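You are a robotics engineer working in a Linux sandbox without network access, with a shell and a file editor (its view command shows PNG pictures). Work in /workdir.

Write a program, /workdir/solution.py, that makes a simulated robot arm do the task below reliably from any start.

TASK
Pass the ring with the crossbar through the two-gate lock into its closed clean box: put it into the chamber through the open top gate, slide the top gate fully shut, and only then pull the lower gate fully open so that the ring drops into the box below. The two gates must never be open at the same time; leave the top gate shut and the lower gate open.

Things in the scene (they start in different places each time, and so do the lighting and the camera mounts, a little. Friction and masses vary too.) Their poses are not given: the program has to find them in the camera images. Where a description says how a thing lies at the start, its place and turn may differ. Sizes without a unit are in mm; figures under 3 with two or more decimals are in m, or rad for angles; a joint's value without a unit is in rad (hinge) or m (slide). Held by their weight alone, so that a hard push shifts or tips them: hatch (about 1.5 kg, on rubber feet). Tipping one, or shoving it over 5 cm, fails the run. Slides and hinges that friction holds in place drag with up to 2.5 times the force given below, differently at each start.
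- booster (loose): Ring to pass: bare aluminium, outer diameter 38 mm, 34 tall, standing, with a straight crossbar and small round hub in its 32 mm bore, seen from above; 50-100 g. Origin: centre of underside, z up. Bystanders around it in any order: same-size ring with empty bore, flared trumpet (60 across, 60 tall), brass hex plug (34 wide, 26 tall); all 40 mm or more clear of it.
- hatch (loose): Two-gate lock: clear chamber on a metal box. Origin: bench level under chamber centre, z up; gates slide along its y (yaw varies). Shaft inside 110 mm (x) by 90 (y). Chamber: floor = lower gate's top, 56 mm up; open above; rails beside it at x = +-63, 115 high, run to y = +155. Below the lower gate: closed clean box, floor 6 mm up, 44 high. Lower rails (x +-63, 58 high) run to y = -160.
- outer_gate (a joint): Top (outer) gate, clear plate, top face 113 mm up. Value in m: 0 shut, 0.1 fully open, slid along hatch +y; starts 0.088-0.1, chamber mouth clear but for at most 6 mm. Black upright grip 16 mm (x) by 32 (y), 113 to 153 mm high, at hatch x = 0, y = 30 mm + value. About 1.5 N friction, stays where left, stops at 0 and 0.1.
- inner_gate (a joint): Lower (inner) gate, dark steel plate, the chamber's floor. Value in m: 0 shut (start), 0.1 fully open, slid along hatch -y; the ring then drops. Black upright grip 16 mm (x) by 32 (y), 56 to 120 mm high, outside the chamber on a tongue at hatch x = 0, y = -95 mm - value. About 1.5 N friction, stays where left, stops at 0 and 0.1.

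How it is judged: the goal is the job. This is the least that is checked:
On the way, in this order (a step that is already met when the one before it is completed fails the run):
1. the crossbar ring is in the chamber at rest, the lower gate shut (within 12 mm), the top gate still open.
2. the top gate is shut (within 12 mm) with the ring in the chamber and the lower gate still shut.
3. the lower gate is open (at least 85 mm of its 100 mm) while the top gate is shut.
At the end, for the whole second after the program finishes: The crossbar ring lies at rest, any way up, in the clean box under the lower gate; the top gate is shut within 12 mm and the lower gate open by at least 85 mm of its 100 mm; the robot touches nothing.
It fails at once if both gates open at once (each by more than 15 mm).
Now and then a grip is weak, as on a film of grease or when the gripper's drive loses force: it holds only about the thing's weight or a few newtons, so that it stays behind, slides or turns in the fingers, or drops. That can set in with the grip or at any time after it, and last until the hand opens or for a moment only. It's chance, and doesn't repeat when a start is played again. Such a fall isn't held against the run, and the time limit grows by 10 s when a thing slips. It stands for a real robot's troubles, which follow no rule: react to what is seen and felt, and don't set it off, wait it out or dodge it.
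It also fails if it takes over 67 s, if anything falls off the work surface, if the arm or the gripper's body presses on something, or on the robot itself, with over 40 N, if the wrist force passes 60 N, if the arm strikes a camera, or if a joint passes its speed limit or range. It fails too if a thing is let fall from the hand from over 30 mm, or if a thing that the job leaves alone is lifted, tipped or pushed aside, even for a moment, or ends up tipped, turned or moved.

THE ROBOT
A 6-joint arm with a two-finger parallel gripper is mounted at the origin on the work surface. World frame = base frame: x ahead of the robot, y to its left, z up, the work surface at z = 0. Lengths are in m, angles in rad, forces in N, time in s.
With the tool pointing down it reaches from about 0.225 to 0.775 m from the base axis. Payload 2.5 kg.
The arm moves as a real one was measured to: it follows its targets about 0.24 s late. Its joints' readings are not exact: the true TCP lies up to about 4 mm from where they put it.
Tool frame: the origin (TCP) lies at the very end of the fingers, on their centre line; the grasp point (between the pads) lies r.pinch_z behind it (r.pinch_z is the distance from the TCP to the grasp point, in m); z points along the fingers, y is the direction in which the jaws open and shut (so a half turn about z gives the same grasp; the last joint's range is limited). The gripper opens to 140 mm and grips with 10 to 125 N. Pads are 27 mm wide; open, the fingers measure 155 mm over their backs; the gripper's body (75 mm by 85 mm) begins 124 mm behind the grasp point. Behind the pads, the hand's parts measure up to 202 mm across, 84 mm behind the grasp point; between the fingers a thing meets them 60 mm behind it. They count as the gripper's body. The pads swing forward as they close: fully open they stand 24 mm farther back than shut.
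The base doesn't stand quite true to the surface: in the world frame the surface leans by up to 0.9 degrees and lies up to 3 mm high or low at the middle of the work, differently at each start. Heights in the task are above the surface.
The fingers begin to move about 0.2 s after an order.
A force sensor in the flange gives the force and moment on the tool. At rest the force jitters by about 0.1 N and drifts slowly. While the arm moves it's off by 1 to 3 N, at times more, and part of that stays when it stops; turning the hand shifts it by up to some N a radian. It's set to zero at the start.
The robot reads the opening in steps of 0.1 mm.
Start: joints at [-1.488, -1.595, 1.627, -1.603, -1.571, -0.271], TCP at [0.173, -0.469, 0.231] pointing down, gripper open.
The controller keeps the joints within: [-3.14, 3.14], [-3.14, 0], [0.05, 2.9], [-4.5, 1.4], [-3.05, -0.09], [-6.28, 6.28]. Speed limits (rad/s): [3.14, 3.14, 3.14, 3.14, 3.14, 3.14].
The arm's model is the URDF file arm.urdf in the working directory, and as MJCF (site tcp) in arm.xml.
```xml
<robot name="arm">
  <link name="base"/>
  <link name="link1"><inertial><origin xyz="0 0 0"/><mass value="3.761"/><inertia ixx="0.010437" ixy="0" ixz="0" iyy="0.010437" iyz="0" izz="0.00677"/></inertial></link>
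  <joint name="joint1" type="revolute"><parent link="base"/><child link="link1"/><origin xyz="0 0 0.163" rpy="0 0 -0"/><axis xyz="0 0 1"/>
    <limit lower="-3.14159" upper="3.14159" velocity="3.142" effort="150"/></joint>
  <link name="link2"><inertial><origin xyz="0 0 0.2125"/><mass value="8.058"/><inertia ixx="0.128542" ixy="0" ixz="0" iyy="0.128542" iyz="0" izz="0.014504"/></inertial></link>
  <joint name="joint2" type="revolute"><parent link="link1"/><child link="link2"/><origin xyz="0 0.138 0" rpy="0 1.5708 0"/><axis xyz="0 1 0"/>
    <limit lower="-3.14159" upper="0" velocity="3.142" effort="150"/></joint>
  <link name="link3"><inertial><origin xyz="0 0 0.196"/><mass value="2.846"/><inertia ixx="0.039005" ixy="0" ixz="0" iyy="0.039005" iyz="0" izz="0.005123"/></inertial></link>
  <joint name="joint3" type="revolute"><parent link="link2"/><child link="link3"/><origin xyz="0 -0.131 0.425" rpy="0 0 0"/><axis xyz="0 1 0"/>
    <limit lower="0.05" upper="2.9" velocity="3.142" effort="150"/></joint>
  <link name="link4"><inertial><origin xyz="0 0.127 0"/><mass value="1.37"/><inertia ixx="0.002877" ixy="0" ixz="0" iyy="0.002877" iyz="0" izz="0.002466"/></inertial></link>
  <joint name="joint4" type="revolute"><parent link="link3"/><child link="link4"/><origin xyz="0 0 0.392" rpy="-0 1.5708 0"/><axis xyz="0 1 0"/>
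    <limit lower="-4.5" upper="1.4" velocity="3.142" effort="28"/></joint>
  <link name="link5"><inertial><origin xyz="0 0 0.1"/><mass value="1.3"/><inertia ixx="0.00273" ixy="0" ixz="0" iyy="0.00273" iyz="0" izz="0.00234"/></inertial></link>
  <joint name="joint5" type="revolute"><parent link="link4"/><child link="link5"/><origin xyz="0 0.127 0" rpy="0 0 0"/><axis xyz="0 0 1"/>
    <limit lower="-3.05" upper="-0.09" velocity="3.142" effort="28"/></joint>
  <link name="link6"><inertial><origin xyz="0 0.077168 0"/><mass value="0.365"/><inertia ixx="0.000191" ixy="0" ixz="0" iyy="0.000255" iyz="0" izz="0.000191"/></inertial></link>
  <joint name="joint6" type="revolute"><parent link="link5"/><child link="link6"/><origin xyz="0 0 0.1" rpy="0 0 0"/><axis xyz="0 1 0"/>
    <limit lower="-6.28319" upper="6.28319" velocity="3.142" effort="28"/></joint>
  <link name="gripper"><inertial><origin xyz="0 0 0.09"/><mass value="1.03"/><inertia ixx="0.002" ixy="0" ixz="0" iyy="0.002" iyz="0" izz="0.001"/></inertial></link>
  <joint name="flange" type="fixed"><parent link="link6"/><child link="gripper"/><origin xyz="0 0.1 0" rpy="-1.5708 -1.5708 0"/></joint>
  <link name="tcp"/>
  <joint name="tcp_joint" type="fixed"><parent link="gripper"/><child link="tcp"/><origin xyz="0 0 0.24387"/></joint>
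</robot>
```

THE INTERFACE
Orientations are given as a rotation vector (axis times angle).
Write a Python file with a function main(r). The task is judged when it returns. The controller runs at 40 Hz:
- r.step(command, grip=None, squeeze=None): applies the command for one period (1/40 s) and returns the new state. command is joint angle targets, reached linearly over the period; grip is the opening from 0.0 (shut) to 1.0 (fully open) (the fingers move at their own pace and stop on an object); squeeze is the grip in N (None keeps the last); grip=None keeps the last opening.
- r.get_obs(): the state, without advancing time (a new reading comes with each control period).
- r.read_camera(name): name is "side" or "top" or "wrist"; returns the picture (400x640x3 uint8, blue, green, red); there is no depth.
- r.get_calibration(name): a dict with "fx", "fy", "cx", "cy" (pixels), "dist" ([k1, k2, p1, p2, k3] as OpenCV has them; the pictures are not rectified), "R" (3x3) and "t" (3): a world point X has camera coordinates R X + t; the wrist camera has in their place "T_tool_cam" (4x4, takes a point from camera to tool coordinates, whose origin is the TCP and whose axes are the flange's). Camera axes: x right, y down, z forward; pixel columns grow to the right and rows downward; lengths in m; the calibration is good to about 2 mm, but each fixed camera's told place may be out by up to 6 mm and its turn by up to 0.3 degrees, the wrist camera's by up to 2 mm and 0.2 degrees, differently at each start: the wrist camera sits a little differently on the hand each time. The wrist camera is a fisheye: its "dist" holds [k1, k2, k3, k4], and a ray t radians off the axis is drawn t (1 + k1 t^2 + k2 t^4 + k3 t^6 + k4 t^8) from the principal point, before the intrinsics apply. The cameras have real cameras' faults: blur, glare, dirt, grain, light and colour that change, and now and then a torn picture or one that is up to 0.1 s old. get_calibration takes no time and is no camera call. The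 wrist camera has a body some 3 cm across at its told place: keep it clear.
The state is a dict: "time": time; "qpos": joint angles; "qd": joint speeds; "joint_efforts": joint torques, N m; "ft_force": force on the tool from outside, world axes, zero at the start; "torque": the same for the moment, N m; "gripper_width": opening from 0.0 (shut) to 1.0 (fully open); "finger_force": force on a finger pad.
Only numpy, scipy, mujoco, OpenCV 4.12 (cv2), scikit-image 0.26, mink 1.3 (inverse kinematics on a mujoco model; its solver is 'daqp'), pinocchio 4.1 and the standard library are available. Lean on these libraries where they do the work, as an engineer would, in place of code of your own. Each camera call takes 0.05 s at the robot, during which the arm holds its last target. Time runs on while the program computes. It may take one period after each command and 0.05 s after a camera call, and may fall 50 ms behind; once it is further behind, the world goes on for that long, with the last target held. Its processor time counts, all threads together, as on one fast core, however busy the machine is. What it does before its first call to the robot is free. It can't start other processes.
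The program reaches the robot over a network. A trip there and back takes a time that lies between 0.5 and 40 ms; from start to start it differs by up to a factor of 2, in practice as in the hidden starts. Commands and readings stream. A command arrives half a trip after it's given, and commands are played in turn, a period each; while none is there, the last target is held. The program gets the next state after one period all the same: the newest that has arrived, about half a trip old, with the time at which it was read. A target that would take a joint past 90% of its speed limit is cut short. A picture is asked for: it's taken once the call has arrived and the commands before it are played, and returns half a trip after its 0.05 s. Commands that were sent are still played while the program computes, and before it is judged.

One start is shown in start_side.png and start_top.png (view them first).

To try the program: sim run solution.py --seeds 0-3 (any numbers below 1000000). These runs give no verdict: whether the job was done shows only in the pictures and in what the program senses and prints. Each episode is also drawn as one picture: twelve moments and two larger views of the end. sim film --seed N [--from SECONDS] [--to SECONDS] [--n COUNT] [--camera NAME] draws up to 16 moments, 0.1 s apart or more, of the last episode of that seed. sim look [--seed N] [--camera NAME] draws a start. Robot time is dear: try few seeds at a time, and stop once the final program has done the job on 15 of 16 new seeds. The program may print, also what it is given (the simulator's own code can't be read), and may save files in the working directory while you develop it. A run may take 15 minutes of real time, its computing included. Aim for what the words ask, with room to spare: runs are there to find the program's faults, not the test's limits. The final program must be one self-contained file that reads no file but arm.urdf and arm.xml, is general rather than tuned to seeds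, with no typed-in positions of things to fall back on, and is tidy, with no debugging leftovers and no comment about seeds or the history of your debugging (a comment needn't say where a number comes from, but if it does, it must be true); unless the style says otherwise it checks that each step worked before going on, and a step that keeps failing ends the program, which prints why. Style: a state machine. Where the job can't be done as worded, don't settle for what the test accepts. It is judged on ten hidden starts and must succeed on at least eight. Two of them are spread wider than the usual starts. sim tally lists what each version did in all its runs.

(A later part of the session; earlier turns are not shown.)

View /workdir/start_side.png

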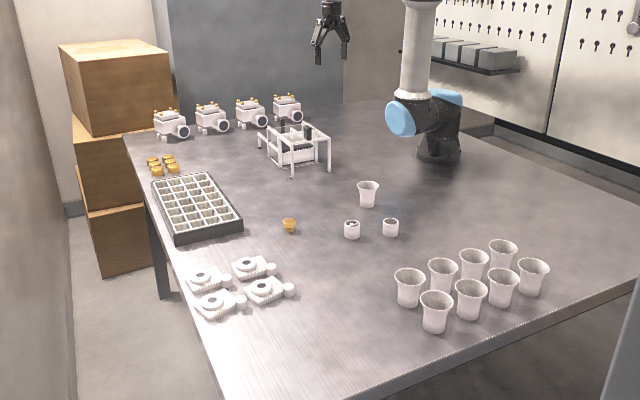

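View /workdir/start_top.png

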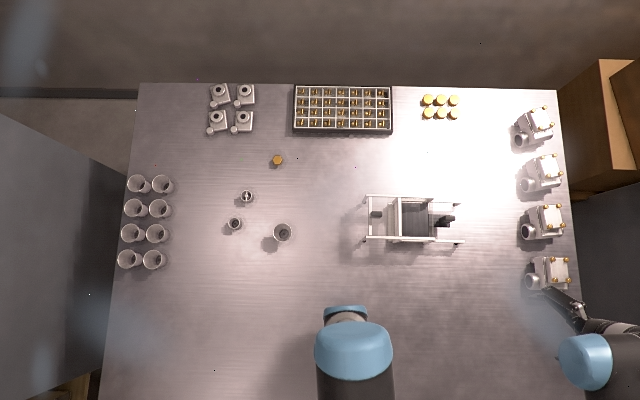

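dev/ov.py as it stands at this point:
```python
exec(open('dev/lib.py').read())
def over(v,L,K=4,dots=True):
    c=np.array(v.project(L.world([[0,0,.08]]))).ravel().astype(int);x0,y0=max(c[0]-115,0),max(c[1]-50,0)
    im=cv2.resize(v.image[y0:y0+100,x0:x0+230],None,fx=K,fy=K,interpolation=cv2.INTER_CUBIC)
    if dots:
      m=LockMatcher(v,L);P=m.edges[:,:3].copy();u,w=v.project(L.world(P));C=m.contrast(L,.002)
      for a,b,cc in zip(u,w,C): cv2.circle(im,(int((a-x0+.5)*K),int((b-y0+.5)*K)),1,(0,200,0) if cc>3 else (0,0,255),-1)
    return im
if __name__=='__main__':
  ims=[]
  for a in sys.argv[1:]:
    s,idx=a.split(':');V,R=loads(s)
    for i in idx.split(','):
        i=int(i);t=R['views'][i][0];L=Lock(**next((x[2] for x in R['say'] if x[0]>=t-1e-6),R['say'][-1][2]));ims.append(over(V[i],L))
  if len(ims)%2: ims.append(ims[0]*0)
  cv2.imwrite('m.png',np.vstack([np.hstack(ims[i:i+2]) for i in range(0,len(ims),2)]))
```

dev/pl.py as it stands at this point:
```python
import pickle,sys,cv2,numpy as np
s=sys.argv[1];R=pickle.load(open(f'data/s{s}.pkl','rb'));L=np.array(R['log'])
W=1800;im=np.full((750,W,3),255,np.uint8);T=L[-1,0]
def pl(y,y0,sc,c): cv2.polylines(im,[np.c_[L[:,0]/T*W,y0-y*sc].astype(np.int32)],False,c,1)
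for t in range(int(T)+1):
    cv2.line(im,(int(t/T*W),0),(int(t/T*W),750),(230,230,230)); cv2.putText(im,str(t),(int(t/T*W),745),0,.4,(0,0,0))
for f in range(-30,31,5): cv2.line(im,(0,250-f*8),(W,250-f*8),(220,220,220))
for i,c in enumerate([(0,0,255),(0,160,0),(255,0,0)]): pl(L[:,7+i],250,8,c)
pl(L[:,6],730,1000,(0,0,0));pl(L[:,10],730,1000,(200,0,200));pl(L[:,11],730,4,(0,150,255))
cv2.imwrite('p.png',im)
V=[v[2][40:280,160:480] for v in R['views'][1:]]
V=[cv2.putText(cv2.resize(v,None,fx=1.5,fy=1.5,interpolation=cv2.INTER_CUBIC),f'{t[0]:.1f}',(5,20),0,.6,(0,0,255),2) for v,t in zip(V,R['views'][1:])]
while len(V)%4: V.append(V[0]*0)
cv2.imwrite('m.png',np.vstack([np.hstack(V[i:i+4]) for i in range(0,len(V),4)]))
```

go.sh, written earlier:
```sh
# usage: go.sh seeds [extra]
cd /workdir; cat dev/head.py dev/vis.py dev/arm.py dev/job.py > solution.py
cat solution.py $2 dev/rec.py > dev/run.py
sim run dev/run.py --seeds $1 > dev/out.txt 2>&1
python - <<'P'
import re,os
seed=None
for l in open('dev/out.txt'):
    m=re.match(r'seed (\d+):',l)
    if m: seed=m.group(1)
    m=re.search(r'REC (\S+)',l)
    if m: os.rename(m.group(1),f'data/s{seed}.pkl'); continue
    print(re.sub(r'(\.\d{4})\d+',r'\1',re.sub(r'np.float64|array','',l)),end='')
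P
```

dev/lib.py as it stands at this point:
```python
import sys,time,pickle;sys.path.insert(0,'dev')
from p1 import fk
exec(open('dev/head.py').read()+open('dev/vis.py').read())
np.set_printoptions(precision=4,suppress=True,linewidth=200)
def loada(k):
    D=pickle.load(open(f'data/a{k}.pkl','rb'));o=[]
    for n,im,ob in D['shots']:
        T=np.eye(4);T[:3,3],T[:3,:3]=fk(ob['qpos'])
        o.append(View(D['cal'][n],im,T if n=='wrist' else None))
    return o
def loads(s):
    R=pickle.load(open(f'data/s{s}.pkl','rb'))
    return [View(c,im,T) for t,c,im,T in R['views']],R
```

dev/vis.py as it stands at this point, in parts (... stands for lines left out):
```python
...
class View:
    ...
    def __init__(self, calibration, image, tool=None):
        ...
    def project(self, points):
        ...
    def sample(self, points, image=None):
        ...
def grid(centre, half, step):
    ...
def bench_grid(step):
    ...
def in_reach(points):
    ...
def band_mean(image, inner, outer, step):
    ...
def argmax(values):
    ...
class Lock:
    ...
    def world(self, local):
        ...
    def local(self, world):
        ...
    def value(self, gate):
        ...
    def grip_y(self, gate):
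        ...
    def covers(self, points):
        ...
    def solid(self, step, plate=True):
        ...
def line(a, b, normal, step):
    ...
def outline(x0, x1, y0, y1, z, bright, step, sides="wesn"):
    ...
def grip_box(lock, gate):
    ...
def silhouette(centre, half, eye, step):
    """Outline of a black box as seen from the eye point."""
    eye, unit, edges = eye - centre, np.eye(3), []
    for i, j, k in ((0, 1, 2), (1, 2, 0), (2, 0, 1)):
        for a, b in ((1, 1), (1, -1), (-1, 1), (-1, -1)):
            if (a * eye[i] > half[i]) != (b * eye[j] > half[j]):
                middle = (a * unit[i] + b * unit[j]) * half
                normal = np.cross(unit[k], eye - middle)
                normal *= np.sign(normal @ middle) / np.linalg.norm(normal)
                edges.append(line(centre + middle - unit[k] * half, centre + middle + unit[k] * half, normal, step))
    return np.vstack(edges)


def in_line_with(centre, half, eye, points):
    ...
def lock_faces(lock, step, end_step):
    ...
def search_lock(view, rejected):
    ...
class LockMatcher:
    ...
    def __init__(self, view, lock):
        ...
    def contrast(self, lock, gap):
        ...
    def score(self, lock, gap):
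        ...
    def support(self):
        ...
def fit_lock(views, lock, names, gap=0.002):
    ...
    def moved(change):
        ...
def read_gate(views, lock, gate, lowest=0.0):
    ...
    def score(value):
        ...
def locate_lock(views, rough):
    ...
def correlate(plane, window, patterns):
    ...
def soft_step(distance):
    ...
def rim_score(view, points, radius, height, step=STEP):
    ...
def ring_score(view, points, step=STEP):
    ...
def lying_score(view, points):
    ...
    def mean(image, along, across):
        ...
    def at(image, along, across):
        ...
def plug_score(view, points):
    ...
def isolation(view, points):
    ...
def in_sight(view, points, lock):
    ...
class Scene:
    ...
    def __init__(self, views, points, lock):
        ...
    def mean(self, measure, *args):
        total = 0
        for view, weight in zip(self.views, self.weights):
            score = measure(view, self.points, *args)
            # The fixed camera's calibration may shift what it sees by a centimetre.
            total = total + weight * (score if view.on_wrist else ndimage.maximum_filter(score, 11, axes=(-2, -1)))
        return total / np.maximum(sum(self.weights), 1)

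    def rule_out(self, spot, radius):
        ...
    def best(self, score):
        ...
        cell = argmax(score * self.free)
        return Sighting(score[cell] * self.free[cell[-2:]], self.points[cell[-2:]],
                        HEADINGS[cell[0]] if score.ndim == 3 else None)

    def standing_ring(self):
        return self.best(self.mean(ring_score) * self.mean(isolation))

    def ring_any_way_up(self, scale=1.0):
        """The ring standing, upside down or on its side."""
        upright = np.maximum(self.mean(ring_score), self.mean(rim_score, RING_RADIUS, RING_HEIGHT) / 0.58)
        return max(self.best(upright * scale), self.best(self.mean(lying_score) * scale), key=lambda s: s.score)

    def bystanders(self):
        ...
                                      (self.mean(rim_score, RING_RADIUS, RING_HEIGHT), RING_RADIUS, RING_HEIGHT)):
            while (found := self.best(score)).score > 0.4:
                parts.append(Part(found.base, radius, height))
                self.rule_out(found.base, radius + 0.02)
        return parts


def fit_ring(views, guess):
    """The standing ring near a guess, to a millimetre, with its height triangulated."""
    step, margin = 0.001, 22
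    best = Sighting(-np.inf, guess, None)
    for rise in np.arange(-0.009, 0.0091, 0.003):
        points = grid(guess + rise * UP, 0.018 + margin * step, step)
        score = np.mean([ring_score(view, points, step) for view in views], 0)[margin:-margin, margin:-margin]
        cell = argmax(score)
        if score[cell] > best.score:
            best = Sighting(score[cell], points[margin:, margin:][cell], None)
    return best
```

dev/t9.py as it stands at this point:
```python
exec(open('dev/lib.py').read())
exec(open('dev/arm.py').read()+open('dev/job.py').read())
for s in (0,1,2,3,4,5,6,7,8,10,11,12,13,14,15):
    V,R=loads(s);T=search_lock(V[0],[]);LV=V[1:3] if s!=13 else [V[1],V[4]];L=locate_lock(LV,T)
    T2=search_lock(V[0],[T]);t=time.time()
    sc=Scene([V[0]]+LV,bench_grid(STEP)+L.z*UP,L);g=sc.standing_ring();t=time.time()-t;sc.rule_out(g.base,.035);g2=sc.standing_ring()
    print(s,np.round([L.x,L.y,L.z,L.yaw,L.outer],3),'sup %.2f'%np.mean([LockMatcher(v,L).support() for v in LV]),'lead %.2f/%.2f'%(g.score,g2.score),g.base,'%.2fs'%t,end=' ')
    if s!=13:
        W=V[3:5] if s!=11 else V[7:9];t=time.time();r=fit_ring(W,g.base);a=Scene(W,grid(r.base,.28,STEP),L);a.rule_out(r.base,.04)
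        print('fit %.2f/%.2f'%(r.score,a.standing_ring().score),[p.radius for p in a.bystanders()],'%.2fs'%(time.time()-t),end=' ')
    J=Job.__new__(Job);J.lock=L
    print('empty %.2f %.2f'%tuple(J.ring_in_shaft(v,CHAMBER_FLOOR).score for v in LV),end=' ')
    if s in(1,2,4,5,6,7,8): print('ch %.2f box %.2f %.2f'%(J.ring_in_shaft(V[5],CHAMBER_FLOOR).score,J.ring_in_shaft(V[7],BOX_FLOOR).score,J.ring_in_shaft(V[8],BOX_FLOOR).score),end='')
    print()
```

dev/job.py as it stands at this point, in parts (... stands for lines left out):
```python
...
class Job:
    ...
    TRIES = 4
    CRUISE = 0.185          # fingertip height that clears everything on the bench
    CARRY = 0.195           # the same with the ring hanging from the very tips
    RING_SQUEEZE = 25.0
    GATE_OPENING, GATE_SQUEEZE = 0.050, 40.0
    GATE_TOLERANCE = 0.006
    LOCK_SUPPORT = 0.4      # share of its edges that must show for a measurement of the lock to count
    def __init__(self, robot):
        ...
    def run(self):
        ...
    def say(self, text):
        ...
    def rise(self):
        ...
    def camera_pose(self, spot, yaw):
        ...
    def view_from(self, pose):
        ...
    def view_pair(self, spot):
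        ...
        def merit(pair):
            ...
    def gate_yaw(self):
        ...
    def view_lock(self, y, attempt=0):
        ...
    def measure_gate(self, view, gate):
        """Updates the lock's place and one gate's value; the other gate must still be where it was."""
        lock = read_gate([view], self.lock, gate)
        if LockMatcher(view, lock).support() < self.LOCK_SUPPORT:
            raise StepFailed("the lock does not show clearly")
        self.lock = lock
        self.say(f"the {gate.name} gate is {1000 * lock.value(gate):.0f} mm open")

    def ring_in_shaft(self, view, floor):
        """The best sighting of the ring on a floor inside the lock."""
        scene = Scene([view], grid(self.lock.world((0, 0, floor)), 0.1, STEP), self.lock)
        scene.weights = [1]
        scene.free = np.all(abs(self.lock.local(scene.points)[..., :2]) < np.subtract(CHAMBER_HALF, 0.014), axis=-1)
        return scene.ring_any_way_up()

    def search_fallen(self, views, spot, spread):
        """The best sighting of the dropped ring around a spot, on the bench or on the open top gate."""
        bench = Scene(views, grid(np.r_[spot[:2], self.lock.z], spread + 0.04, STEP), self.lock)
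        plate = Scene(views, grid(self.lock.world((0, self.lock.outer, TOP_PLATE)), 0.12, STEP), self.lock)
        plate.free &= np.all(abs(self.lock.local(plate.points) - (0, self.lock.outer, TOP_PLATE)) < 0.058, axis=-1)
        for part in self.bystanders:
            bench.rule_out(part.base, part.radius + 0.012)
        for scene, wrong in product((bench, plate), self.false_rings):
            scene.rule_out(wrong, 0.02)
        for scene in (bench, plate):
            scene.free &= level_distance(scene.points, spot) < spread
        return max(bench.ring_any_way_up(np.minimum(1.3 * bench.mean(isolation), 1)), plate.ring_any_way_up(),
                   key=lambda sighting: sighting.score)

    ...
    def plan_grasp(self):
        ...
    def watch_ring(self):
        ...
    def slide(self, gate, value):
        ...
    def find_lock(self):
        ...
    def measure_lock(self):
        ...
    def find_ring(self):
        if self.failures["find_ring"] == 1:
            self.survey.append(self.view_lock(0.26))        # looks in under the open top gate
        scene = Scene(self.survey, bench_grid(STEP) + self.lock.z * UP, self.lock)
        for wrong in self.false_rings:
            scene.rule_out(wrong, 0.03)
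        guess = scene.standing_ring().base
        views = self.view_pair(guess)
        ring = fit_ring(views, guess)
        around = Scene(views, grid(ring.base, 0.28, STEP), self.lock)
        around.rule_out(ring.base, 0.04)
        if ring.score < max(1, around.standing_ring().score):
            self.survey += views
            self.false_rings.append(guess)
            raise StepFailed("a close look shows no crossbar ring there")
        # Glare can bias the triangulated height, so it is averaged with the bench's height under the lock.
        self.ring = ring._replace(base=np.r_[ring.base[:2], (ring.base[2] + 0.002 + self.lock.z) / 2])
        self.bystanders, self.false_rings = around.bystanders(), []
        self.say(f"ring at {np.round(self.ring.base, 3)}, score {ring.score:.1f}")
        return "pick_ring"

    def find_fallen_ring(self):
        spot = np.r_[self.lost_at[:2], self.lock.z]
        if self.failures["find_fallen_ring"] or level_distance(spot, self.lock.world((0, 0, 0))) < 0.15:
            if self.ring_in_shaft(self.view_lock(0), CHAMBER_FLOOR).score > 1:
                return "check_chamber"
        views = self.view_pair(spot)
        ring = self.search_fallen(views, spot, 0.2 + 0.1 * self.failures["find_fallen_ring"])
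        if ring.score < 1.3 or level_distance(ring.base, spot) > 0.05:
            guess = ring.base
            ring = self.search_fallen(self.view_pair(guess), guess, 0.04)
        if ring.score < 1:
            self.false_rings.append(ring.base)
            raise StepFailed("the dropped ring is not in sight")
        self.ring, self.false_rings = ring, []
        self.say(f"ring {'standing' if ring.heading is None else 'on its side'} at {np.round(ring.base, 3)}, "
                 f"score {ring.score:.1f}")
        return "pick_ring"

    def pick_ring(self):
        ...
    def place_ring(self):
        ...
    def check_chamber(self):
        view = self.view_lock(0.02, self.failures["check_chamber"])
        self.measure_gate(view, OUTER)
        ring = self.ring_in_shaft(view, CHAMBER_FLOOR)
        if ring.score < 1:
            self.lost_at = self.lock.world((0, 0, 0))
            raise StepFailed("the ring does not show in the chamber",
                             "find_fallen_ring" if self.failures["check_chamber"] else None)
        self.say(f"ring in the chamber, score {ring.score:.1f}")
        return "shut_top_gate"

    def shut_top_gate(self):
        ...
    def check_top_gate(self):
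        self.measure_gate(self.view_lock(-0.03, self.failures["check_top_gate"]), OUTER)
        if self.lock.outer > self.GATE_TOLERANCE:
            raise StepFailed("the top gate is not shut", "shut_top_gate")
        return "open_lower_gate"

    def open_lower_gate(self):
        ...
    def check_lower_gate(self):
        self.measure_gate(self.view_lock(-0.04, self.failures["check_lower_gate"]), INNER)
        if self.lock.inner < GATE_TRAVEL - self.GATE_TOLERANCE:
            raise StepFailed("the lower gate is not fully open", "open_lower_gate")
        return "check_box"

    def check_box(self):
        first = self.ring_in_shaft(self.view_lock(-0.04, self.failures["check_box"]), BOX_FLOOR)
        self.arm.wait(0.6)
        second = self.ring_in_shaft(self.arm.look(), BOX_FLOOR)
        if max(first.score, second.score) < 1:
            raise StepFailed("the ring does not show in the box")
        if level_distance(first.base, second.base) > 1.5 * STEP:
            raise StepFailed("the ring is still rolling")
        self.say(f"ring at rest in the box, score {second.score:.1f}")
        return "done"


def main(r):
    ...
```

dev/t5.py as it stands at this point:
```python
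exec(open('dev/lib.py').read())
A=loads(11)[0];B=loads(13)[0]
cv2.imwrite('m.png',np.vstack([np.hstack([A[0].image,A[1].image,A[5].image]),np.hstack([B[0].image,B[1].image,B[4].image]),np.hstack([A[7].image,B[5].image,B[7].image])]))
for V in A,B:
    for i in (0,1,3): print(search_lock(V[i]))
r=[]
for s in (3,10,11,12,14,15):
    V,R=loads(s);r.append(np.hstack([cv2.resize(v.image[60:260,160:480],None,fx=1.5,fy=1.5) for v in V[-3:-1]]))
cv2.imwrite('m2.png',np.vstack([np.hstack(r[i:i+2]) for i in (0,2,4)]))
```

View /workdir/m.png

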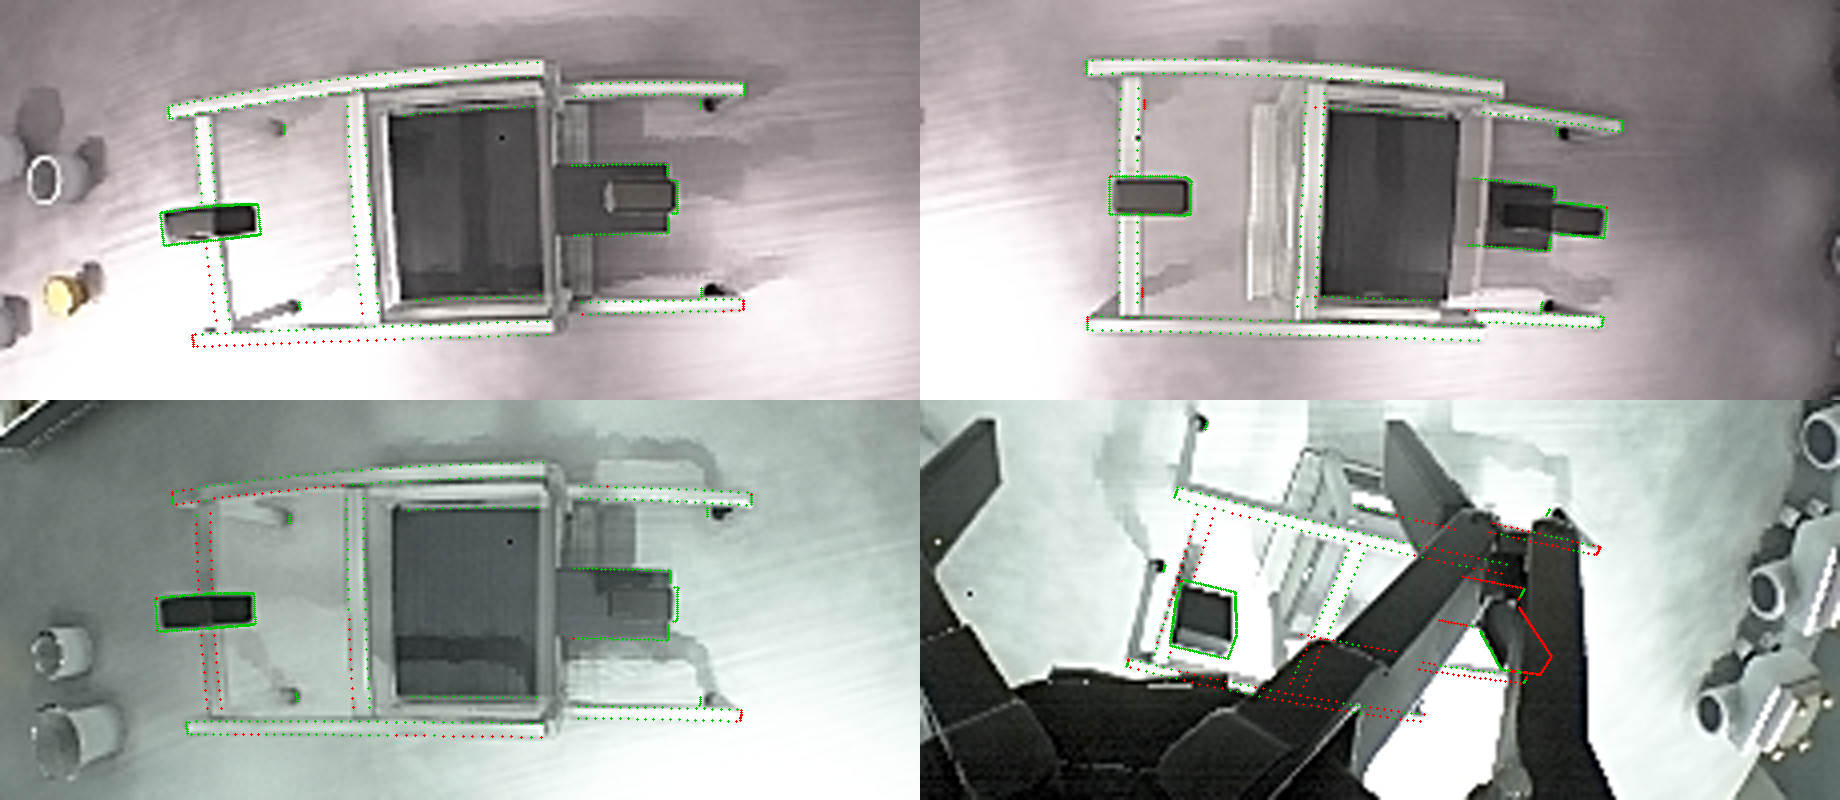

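```bash
cd /workdir; python - <<'E'
exec(open('dev/ed.py').read())
s=open('dev/vis.py').read()
s=sub(s,"np.maximum(sum(self.weights), 1)","np.maximum(sum(self.weights), 0.6)")
s=sub(s,"self.best(self.mean(ring_score) * self.mean(isolation))","self.best(self.mean(lambda view, points: ring_score(view, points) * isolation(view, points)))")
s=sub(s,"def ring_any_way_up(self, scale=1.0):","def ring_any_way_up(self, scale=1.0):")
s=sub(s,'def fit_ring','''def ring_in_shaft(view, lock, floor):
    """The best sighting of the ring on a floor inside the lock, where it is brighter than the floor."""
    scene = Scene([view], grid(lock.world((0, 0, floor)), 0.1, STEP), lock)
    scene.weights = [1]
    scene.free = np.all(abs(lock.local(scene.points)[..., :2]) < np.subtract(CHAMBER_HALF, 0.014), axis=-1)
    plane = view.sample(scene.points + 0.03 * UP)
    brighter = band_mean(plane, 0, RING_RADIUS, STEP) - np.percentile(plane[scene.free], 30)
    return scene.ring_any_way_up(np.clip(brighter / 30, 0, 1.2))


def fit_ring''')
open('dev/vis.py','w').write(s)
s=open('dev/job.py').read()
s=between(s,"    def ring_in_shaft","    def search_fallen","")
s=sub(s,"self.ring_in_shaft(self.view_lock(0), CHAMBER_FLOOR)","ring_in_shaft(self.view_lock(0), self.lock, CHAMBER_FLOOR)")
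s=sub(s,"self.ring_in_shaft(view, CHAMBER_FLOOR)","ring_in_shaft(view, self.lock, CHAMBER_FLOOR)")
s=s.replace("self.ring_in_shaft(","ring_in_shaft(").replace(", BOX_FLOOR)",", self.lock, BOX_FLOOR)")
s=sub(s,"around = Scene(views, grid","around = Scene(self.survey + views, grid")
open('dev/job.py','w').write(s)
s=open('dev/t9.py').read()
s=s.replace("J.ring_in_shaft(","ring_in_shaft(").replace(",CHAMBER_FLOOR",",L,CHAMBER_FLOOR").replace(",BOX_FLOOR",",L,BOX_FLOOR").replace("Scene(W,","Scene([V[0]]+LV+W,")
open('dev/t9.py','w').write(s)
E
python dev/t9.py | cut -c1-3,50-; bash dev/go.sh 13-13;bash dev/go.sh 0-0
```

```text
0 [ead 1.10/0.81 [ 0.5915  0.396  -0.0002] 1.09s fit 1.18/0.59 [0.02, 0.03, 0.019] 1.17s empty 0.54 0.74 
1 [ead 1.24/0.76 [ 0.5275  0.304  -0.0008] 1.09s fit 1.60/0.74 [0.02, 0.03, 0.019, 0.019, 0.019, 0.019] 1.28s empty 0.83 0.44 ch 2.13 box 2.28 2.75
2 [ead 1.42/0.72 [ 0.5135  0.096  -0.0033] 1.09s fit 1.61/0.60 [0.02, 0.03, 0.019, 0.019, 0.019, 0.019] 1.18s empty 0.48 0.47 ch 2.03 box 0.94 1.71
3 [ead 1.44/0.77 [ 0.4915  0.262  -0.0046] 1.09s fit 1.68/0.59 [0.02, 0.03, 0.019] 1.23s empty 0.63 0.66 
4 [ead 1.30/0.71 [ 0.5715  0.308  -0.0002] 0.92s fit 1.47/0.65 [0.02, 0.03, 0.019] 1.13s empty 0.63 0.73 ch 1.88 box 2.80 4.76
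5 [ead 1.33/0.66 [ 0.4815  0.342  -0.0052] 0.93s fit 1.65/0.60 [0.02, 0.03, 0.03, 0.03, 0.019] 0.99s empty 0.85 0.74 ch 2.00 box 2.04 1.52
6 [ead 1.45/0.89 [0.4495 0.228  0.0016] 0.97s fit 1.68/0.86 [0.02, 0.03, 0.019] 1.05s empty 0.59 0.54 ch 1.89 box 1.58 2.11
7 [ead 1.34/0.68 [ 0.5055  0.188  -0.0025] 0.99s fit 1.71/0.60 [0.02, 0.03, 0.019, 0.019, 0.019, 0.019] 1.06s empty 0.66 0.67 ch 2.05 box 3.18 4.08
8 [ead 1.24/0.86 [ 0.4355  0.346  -0.0013] 1.00s fit 1.61/0.46 [0.02, 0.03, 0.019] 1.05s empty 0.53 0.69 ch 2.08 box 2.04 3.01
10 lead 1.43/0.72 [ 0.6355  0.176  -0.0022] 0.97s fit 1.64/0.58 [0.02, 0.03, 0.019, 0.019, 0.019, 0.019] 1.11s empty 0.62 0.69 
11 lead 1.02/0.79 [ 0.5375  0.404  -0.0032] 0.96s fit 1.40/0.59 [0.02, 0.03, 0.03, 0.03, 0.019] 1.11s empty 0.42 1.43 
12 lead 1.36/0.73 [0.5455 0.232  0.0019] 1.03s fit 1.57/0.61 [0.02, 0.03, 0.019] 1.13s empty 0.40 0.78 
13 lead 1.15/0.78 [ 0.5915  0.112  -0.0022] 1.04s empty 0.71 0.55 
14 lead 1.27/0.86 [ 0.4935  0.448  -0.001 ] 1.06s fit 1.69/0.69 [0.02, 0.03, 0.019] 1.01s empty 0.44 0.81 
15 lead 1.42/0.66 [ 0.6115  0.276  -0.0048] 0.94s fit 1.68/0.60 [0.02, 0.03, 0.019, 0.019, 0.019, 0.019] 1.11s empty 0.62 0.79 
seed 13: ran (39.98 s, 2.36 s of it while the program computed)
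  peaks (forces smoothed over 0.04 s; joint_speed as a share of its limit): {'wrist_N': 8.66, 'joint_speed': 0.56}
  printed:
      0.0 s  find_lock
      0.3 s  measure_lock
      4.1 s  lock at (0.573, -0.022, -0.001), yaw -0.15
      4.1 s  find_ring
      7.7 s  ring at [ 0.588  0.113 -0.   ], score 1.6
      7.7 s  pick_ring
      7.7 s  grasp with a tilt of 35 degrees and 7 mm of room
     15.2 s  place_ring
     21.2 s  check_chamber
     23.1 s  the outer gate is 91 mm open
     23.1 s  ring in the chamber, score 2.0
     23.1 s  shut_top_gate
     28.2 s  slid 97 mm of 100, and felt the stop
     28.8 s  check_top_gate
     30.0 s  the outer gate is 2 mm open
     30.0 s  open_lower_gate
     35.2 s  slid 106 mm of 109, and felt the stop
     36.0 s  check_lower_gate
     37.3 s  the inner gate is 99 mm open
     37.3 s  check_box
     38.7 s  ring at rest in the box, score 2.1
     38.7 s  done: the ring is in the clean box, the top gate shut and the lower gate open
seed 13 drawn, picture: /workdir/pics/film_23_13.png
1 run
seed 0: ran (40.28 s, 2.35 s of it while the program computed)
  peaks (forces smoothed over 0.04 s; joint_speed as a share of its limit): {'wrist_N': 8.77, 'joint_speed': 0.56}
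  printed:
      0.0 s  find_lock
      0.3 s  measure_lock
      4.1 s  lock at (0.588, -0.158, 0.001), yaw -0.29
      4.1 s  find_ring
      7.9 s  ring at [ 0.59   0.388 -0.003], score 1.3
      7.9 s  pick_ring
      7.9 s  grasp with a tilt of 0 degrees and 30 mm of room
     12.6 s  place_ring
     20.8 s  check_chamber
     22.8 s  the outer gate is 99 mm open
     22.8 s  ring in the chamber, score 2.1
     22.8 s  shut_top_gate
     28.2 s  slid 108 mm of 108, and felt the stop
     28.8 s  check_top_gate
     30.0 s  the outer gate is 5 mm open
     30.0 s  open_lower_gate
     35.5 s  slid 109 mm of 109, and felt the stop
     36.2 s  check_lower_gate
     37.6 s  the inner gate is 99 mm open
     37.6 s  check_box
     39.0 s  ring at rest in the box, score 2.8
     39.0 s  done: the ring is in the clean box, the top gate shut and the lower gate open
seed 0 drawn, picture: /workdir/pics/film_24_0.png
1 run
```

```bash
cd /workdir; sim film --seed 13 --from 12 --to 21.5 --n 8 --camera wrist; python dev/ov.py 0:5,6,7 13:3,4,5,6,7; cp m.png m2.png; python dev/pl.py 13
```

View /workdir/m2.png

View /workdir/pics/film_23_13.png

```text
picture: /workdir/pics/part_0_13.png
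```

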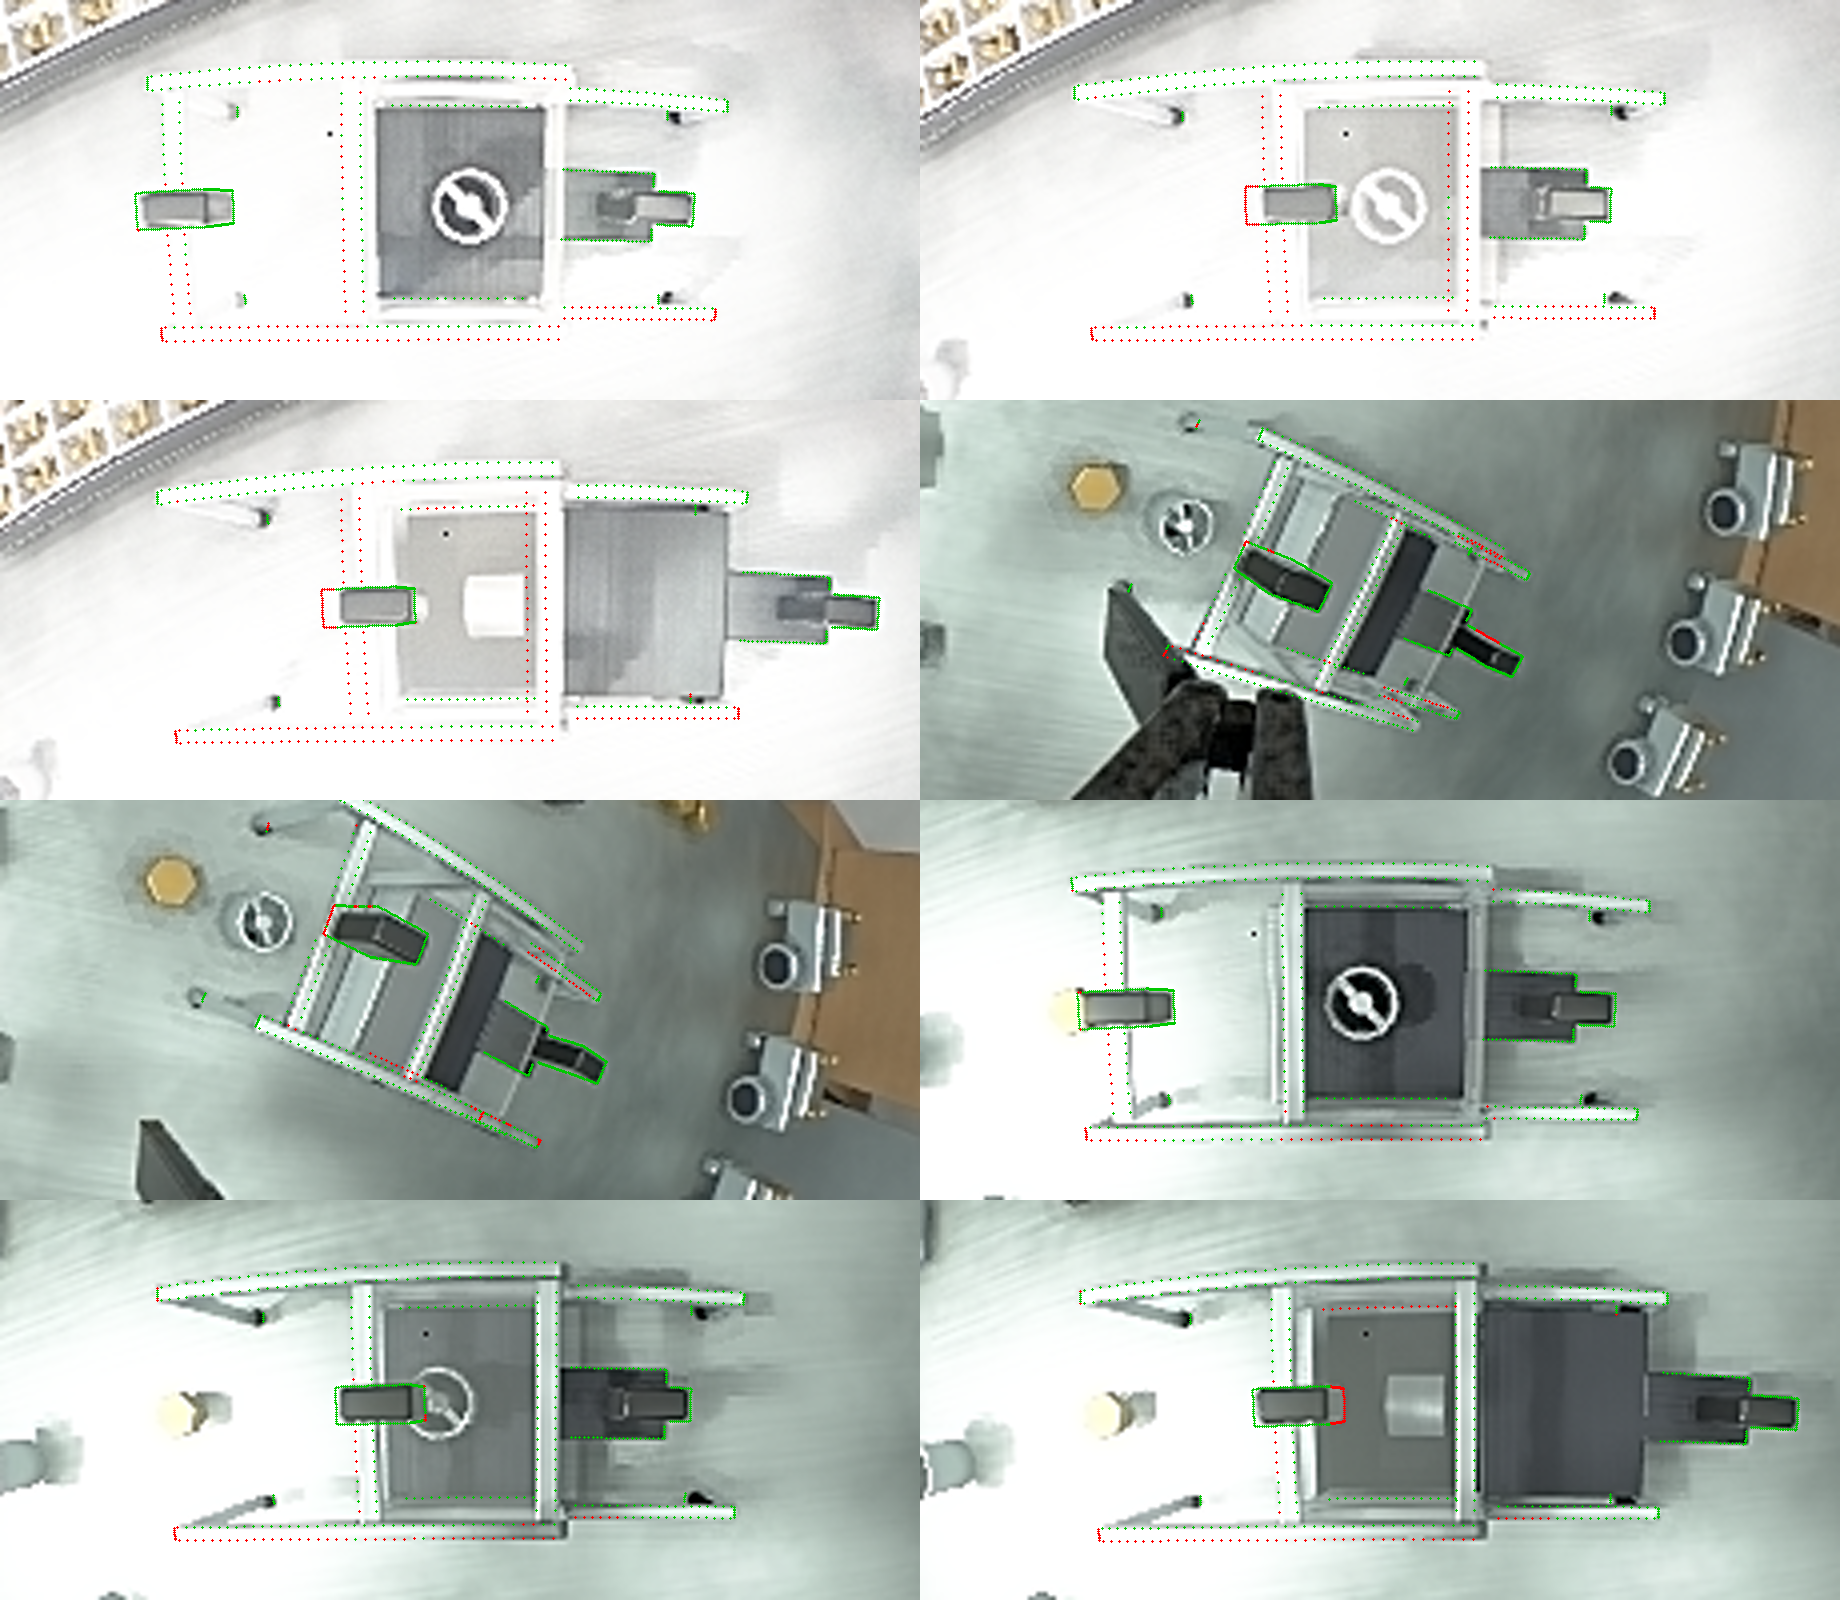

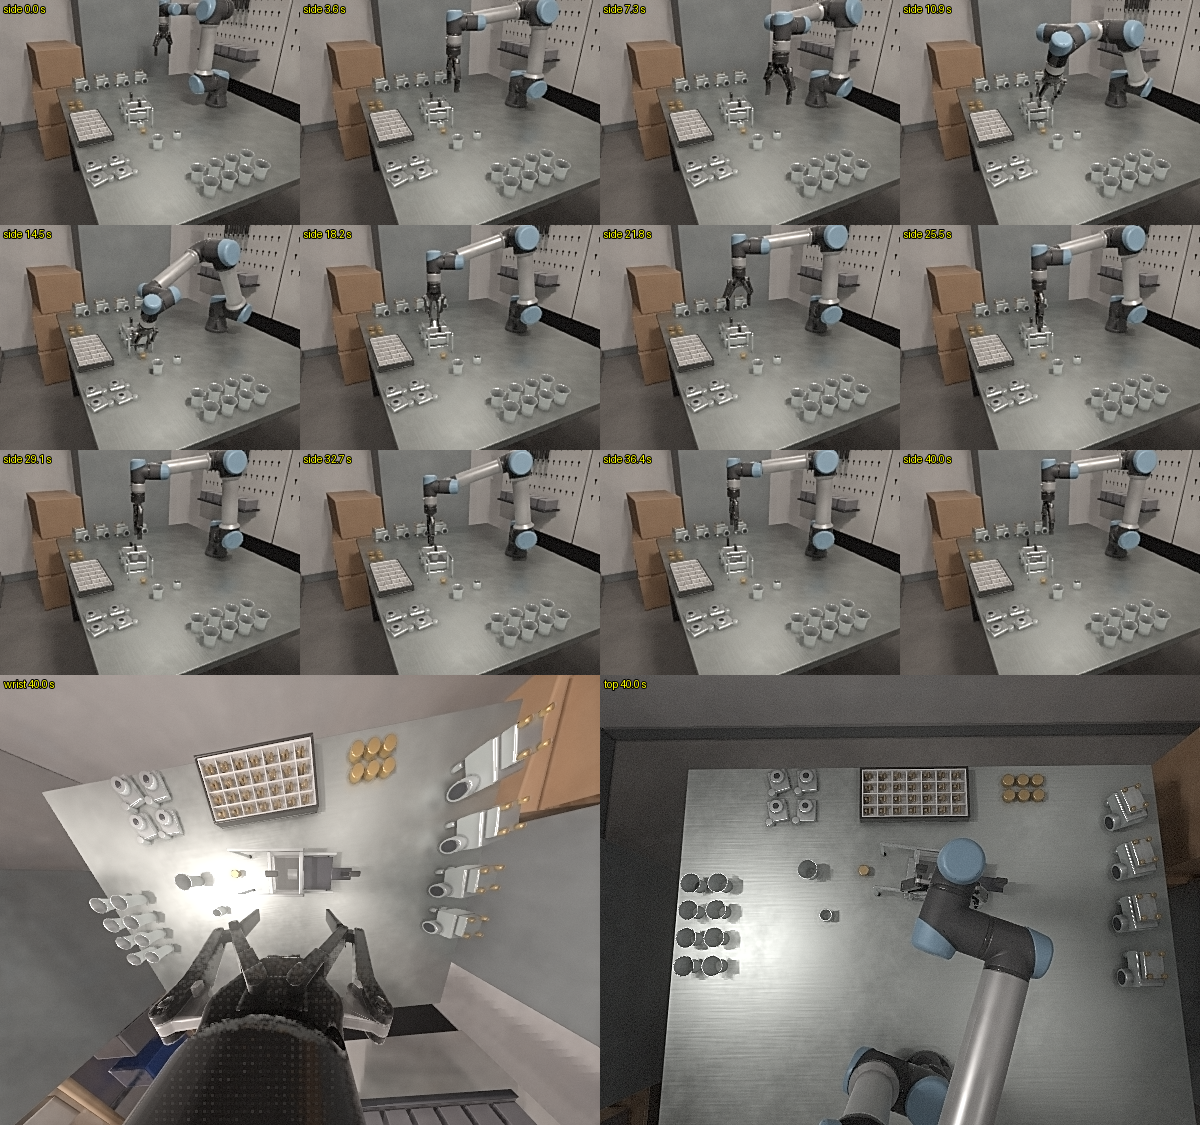

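```bash
cd /workdir; python - <<'E'
exec(open('dev/ed.py').read())
s=open('dev/vis.py').read()
s=sub(s,'"""Outline of a black box as seen from the eye point."""','"""Outline of a black box as seen from the eye point, less its foot, as its sides may mirror the light."""')
s=sub(s,"""                normal = np.cross(unit[k], eye - middle)
                normal *= np.sign(normal @ middle) / np.linalg.norm(normal)
                edges.append(line(centre + middle - unit[k] * half, centre + middle + unit[k] * half, normal, step))
    return np.vstack(edges)""","""                normal = np.cross(unit[k], eye - middle)
                normal *= np.sign(normal @ middle) / np.linalg.norm(normal)
                edges.append(line(centre + middle - unit[k] * half, centre + middle + unit[k] * half, normal, step))
    edges = np.vstack(edges)
    return edges[edges[:, 2] > centre[2] - half[2] + 1e-4]""")
open('dev/vis.py','w').write(s)
s=open('dev/job.py').read()
s=sub(s,"self.view_lock(-0.03,","self.view_lock(0.025,").replace("self.view_lock(-0.04,","self.view_lock(-0.02,")
open('dev/job.py','w').write(s)
E
cat > dev/t11.py <<'E'
exec(open('dev/lib.py').read())
def f(L): return np.round([L.x*1e3,L.y*1e3,L.z*1e3,np.degrees(L.yaw),L.outer*1e3,L.inner*1e3],1)
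for s in (0,1,2,4,5,6,7,8,13):
    V,R=loads(s);L=locate_lock(V[1:3],search_lock(V[0],[]));o=[f(L)]
    for i,g in((5,OUTER),(6,OUTER),(7,INNER)):
        L=read_gate([V[i]],L,g);o.append('%.1f(%.2f)'%(1e3*L.value(g),LockMatcher(V[i],L).support()))
    print(s,*o)
E
python dev/t11.py; (echo "DROPS=1;WHEN=(0.3,2.0)"; cat dev/drop.py) > dev/drop1.py; bash dev/go.sh 16-21 dev/drop1.py | grep -vE "s  [a-z_]+$|drawn"
```

```text
0 [ 588.5 -157.8    0.6  -16.8   97.3    0. ] 98.6(0.82) 4.2(0.75) 98.9(0.72)
1 [443.2 -33.8  -0.9  15.3  93.1   0. ] 92.8(0.93) 1.0(0.95) 99.7(0.93)
2 [599.9 -94.6  -3.2 -14.2  96.2   0. ] 96.5(0.95) 0.8(0.92) 98.9(0.91)
4 [571.5 -73.9  -0.1 -14.5  97.3   0. ] 96.5(0.98) 1.7(0.96) 99.6(0.94)
5 [ 486.  -122.    -5.4   -7.6   89.6    0. ] 88.9(0.96) 0.6(0.90) 98.4(0.92)
6 [517.7 -32.5   1.7  -4.5 101.    0. ] 101.0(0.97) 0.9(0.91) 99.5(0.93)
7 [ 482.1 -186.8   -2.7   -9.4   92.4    0. ] 91.7(0.97) 0.1(0.94) 98.9(0.95)
8 [ 548.5 -126.9   -1.6    9.6  100.4    0. ] 99.6(0.96) 1.5(0.78) 99.4(0.91)
13 [572.6 -22.3  -1.7  -8.4  91.3   0. ] 90.6(0.89) 2.1(0.88) 99.4(0.71)
seed 16: ran (51.6 s, 2.54 s of it while the program computed)
  peaks (forces smoothed over 0.04 s; joint_speed as a share of its limit): {'wrist_N': 24.73, 'joint_speed': 0.57}
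  printed:
      3.7 s  lock at (0.436, -0.061, 0.002), yaw -0.09
      7.2 s  ring at [0.584 0.262 0.001], score 1.7
      7.2 s  grasp with a tilt of 0 degrees and 34 mm of room
       [harness drop after 0.40 s]
     12.0 s  place_ring failed: the ring slipped out of the fingers
     16.8 s  ring on its side at [0.572 0.324 0.002], score 2.3
     16.8 s  grasp with a tilt of 0 degrees and 7 mm of room
     29.8 s  the outer gate is 96 mm open
     29.8 s  ring in the chamber, score 5.6
     35.0 s  slid 103 mm of 105, and felt the stop
     36.7 s  the outer gate is 1 mm open
     42.1 s  slid 107 mm of 109, and felt the stop
     44.3 s  the inner gate is 72 mm open
     44.3 s  check_lower_gate failed: the lower gate is not fully open
     46.5 s  open_lower_gate failed: a finger landed on top of something
     48.4 s  the inner gate is 98 mm open
     50.3 s  ring at rest in the box, score 2.6
     50.3 s  done: the ring is in the clean box, the top gate shut and the lower gate open
seed 17: ran (50.38 s, 2.58 s of it while the program computed)
  peaks (forces smoothed over 0.04 s; joint_speed as a share of its limit): {'wrist_N': 9.8, 'joint_speed': 0.56}
  printed:
      3.7 s  lock at (0.496, -0.106, -0.001), yaw -0.08
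      7.2 s  ring at [0.419 0.316 0.002], score 1.7
      7.2 s  grasp with a tilt of 0 degrees and 67 mm of room
       [harness drop after 1.87 s]
     13.7 s  place_ring failed: the ring slipped out of the fingers
     21.2 s  ring standing at [0.47  0.007 0.112], score 1.4
     21.2 s  grasp with a tilt of 0 degrees and 7 mm of room
     32.8 s  the outer gate is 91 mm open
     32.8 s  ring in the chamber, score 2.1
     38.1 s  slid 100 mm of 100, and felt the stop
     39.9 s  the outer gate is -0 mm open
     45.5 s  slid 109 mm of 109, and felt the stop
     47.6 s  the inner gate is 99 mm open
     49.1 s  ring at rest in the box, score 3.1
     49.1 s  done: the ring is in the clean box, the top gate shut and the lower gate open
seed 18: stopped at 67.00 s: out of time (67.0 s, 4.01 s of it while the program computed)
  peaks (forces smoothed over 0.04 s; joint_speed as a share of its limit): {'wrist_N': 10.35, 'joint_speed': 0.56}
  printed:
      4.2 s  lock at (0.497, 0.004, 0.002), yaw -0.25
      7.8 s  ring at [0.616 0.362 0.002], score 1.6
      7.8 s  grasp with a tilt of 0 degrees and 89 mm of room
       [harness drop after 1.53 s]
     13.9 s  place_ring failed: the ring slipped out of the fingers
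     20.8 s  find_fallen_ring failed: the dropped ring is not in sight
     28.2 s  find_fallen_ring failed: the dropped ring is not in sight
     35.6 s  ring on its side at [0.605 0.389 0.002], score 1.3
     35.6 s  grasp with a tilt of 0 degrees and 68 mm of room
     47.9 s  the outer gate is 100 mm open
     47.9 s  ring in the chamber, score 4.8
     53.3 s  slid 108 mm of 109, and felt the stop
     55.0 s  the outer gate is 0 mm open
     60.6 s  slid 108 mm of 109, and felt the stop
     62.8 s  the inner gate is 99 mm open
     64.1 s  check_box failed: the ring does not show in the box
     66.0 s  check_box failed: the ring does not show in the box
seed 19: ran (49.07 s, 2.65 s of it while the program computed)
  peaks (forces smoothed over 0.04 s; joint_speed as a share of its limit): {'wrist_N': 9.47, 'joint_speed': 0.56}
  printed:
      3.7 s  lock at (0.539, -0.159, -0.003), yaw -0.27
      7.2 s  ring at [ 0.584  0.317 -0.   ], score 1.6
      7.2 s  grasp with a tilt of 0 degrees and 36 mm of room
       [harness drop after 1.66 s]
     13.8 s  place_ring failed: the ring slipped out of the fingers
     20.0 s  ring standing at [ 0.693 -0.012 -0.003], score 1.4
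     20.0 s  grasp with a tilt of 0 degrees and 31 mm of room
     31.3 s  the outer gate is 92 mm open
     31.3 s  ring in the chamber, score 1.9
     36.7 s  slid 101 mm of 101, and felt the stop
     38.5 s  the outer gate is -0 mm open
     44.2 s  slid 109 mm of 109, and felt the stop
     46.4 s  the inner gate is 99 mm open
     47.8 s  ring at rest in the box, score 1.5
     47.8 s  done: the ring is in the clean box, the top gate shut and the lower gate open
seed 20: ran (47.18 s, 2.53 s of it while the program computed)
  peaks (forces smoothed over 0.04 s; joint_speed as a share of its limit): {'wrist_N': 12.0, 'joint_speed': 0.56}
  printed:
      3.6 s  lock at (0.433, -0.142, 0.001), yaw 0.01
      7.5 s  ring at [ 0.529  0.425 -0.001], score 1.7
      7.5 s  grasp with a tilt of 0 degrees and 61 mm of room
       [harness drop after 0.71 s]
     12.5 s  place_ring failed: the ring slipped out of the fingers
     17.4 s  ring on its side at [0.466 0.472 0.001], score 2.0
     17.4 s  grasp with a tilt of 0 degrees and 95 mm of room
     30.1 s  the outer gate is 94 mm open
     30.1 s  ring in the chamber, score 5.1
     35.2 s  slid 101 mm of 103, and felt the stop
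     37.0 s  the outer gate is 2 mm open
     42.3 s  slid 106 mm of 109, and felt the stop
     44.5 s  the inner gate is 100 mm open
     45.9 s  ring at rest in the box, score 1.7
     45.9 s  done: the ring is in the clean box, the top gate shut and the lower gate open
seed 21: ran (37.17 s, 2.44 s of it while the program computed)
  peaks (forces smoothed over 0.04 s; joint_speed as a share of its limit): {'wrist_N': 25.9, 'joint_speed': 0.57}
  printed:
      4.0 s  lock at (0.480, -0.046, 0.001), yaw -0.25
      7.8 s  ring at [0.572 0.142 0.001], score 1.7
      7.8 s  grasp with a tilt of 0 degrees and 24 mm of room
       [harness drop after 1.31 s]
     14.0 s  place_ring failed: the ring slipped out of the fingers
     16.9 s  the outer gate is 98 mm open
     16.9 s  ring in the chamber, score 3.1
     21.9 s  slid 103 mm of 107, and felt the stop
     23.7 s  the outer gate is 31 mm open
     23.7 s  check_top_gate failed: the top gate is not shut
     25.5 s  shut_top_gate failed: a finger landed on top of something
     26.9 s  the outer gate is 2 mm open
     32.2 s  slid 106 mm of 109, and felt the stop
     34.5 s  the inner gate is 101 mm open
     35.9 s  ring at rest in the box, score 1.9
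     35.9 s  done: the ring is in the clean box, the top gate shut and the lower gate open
6 run
```

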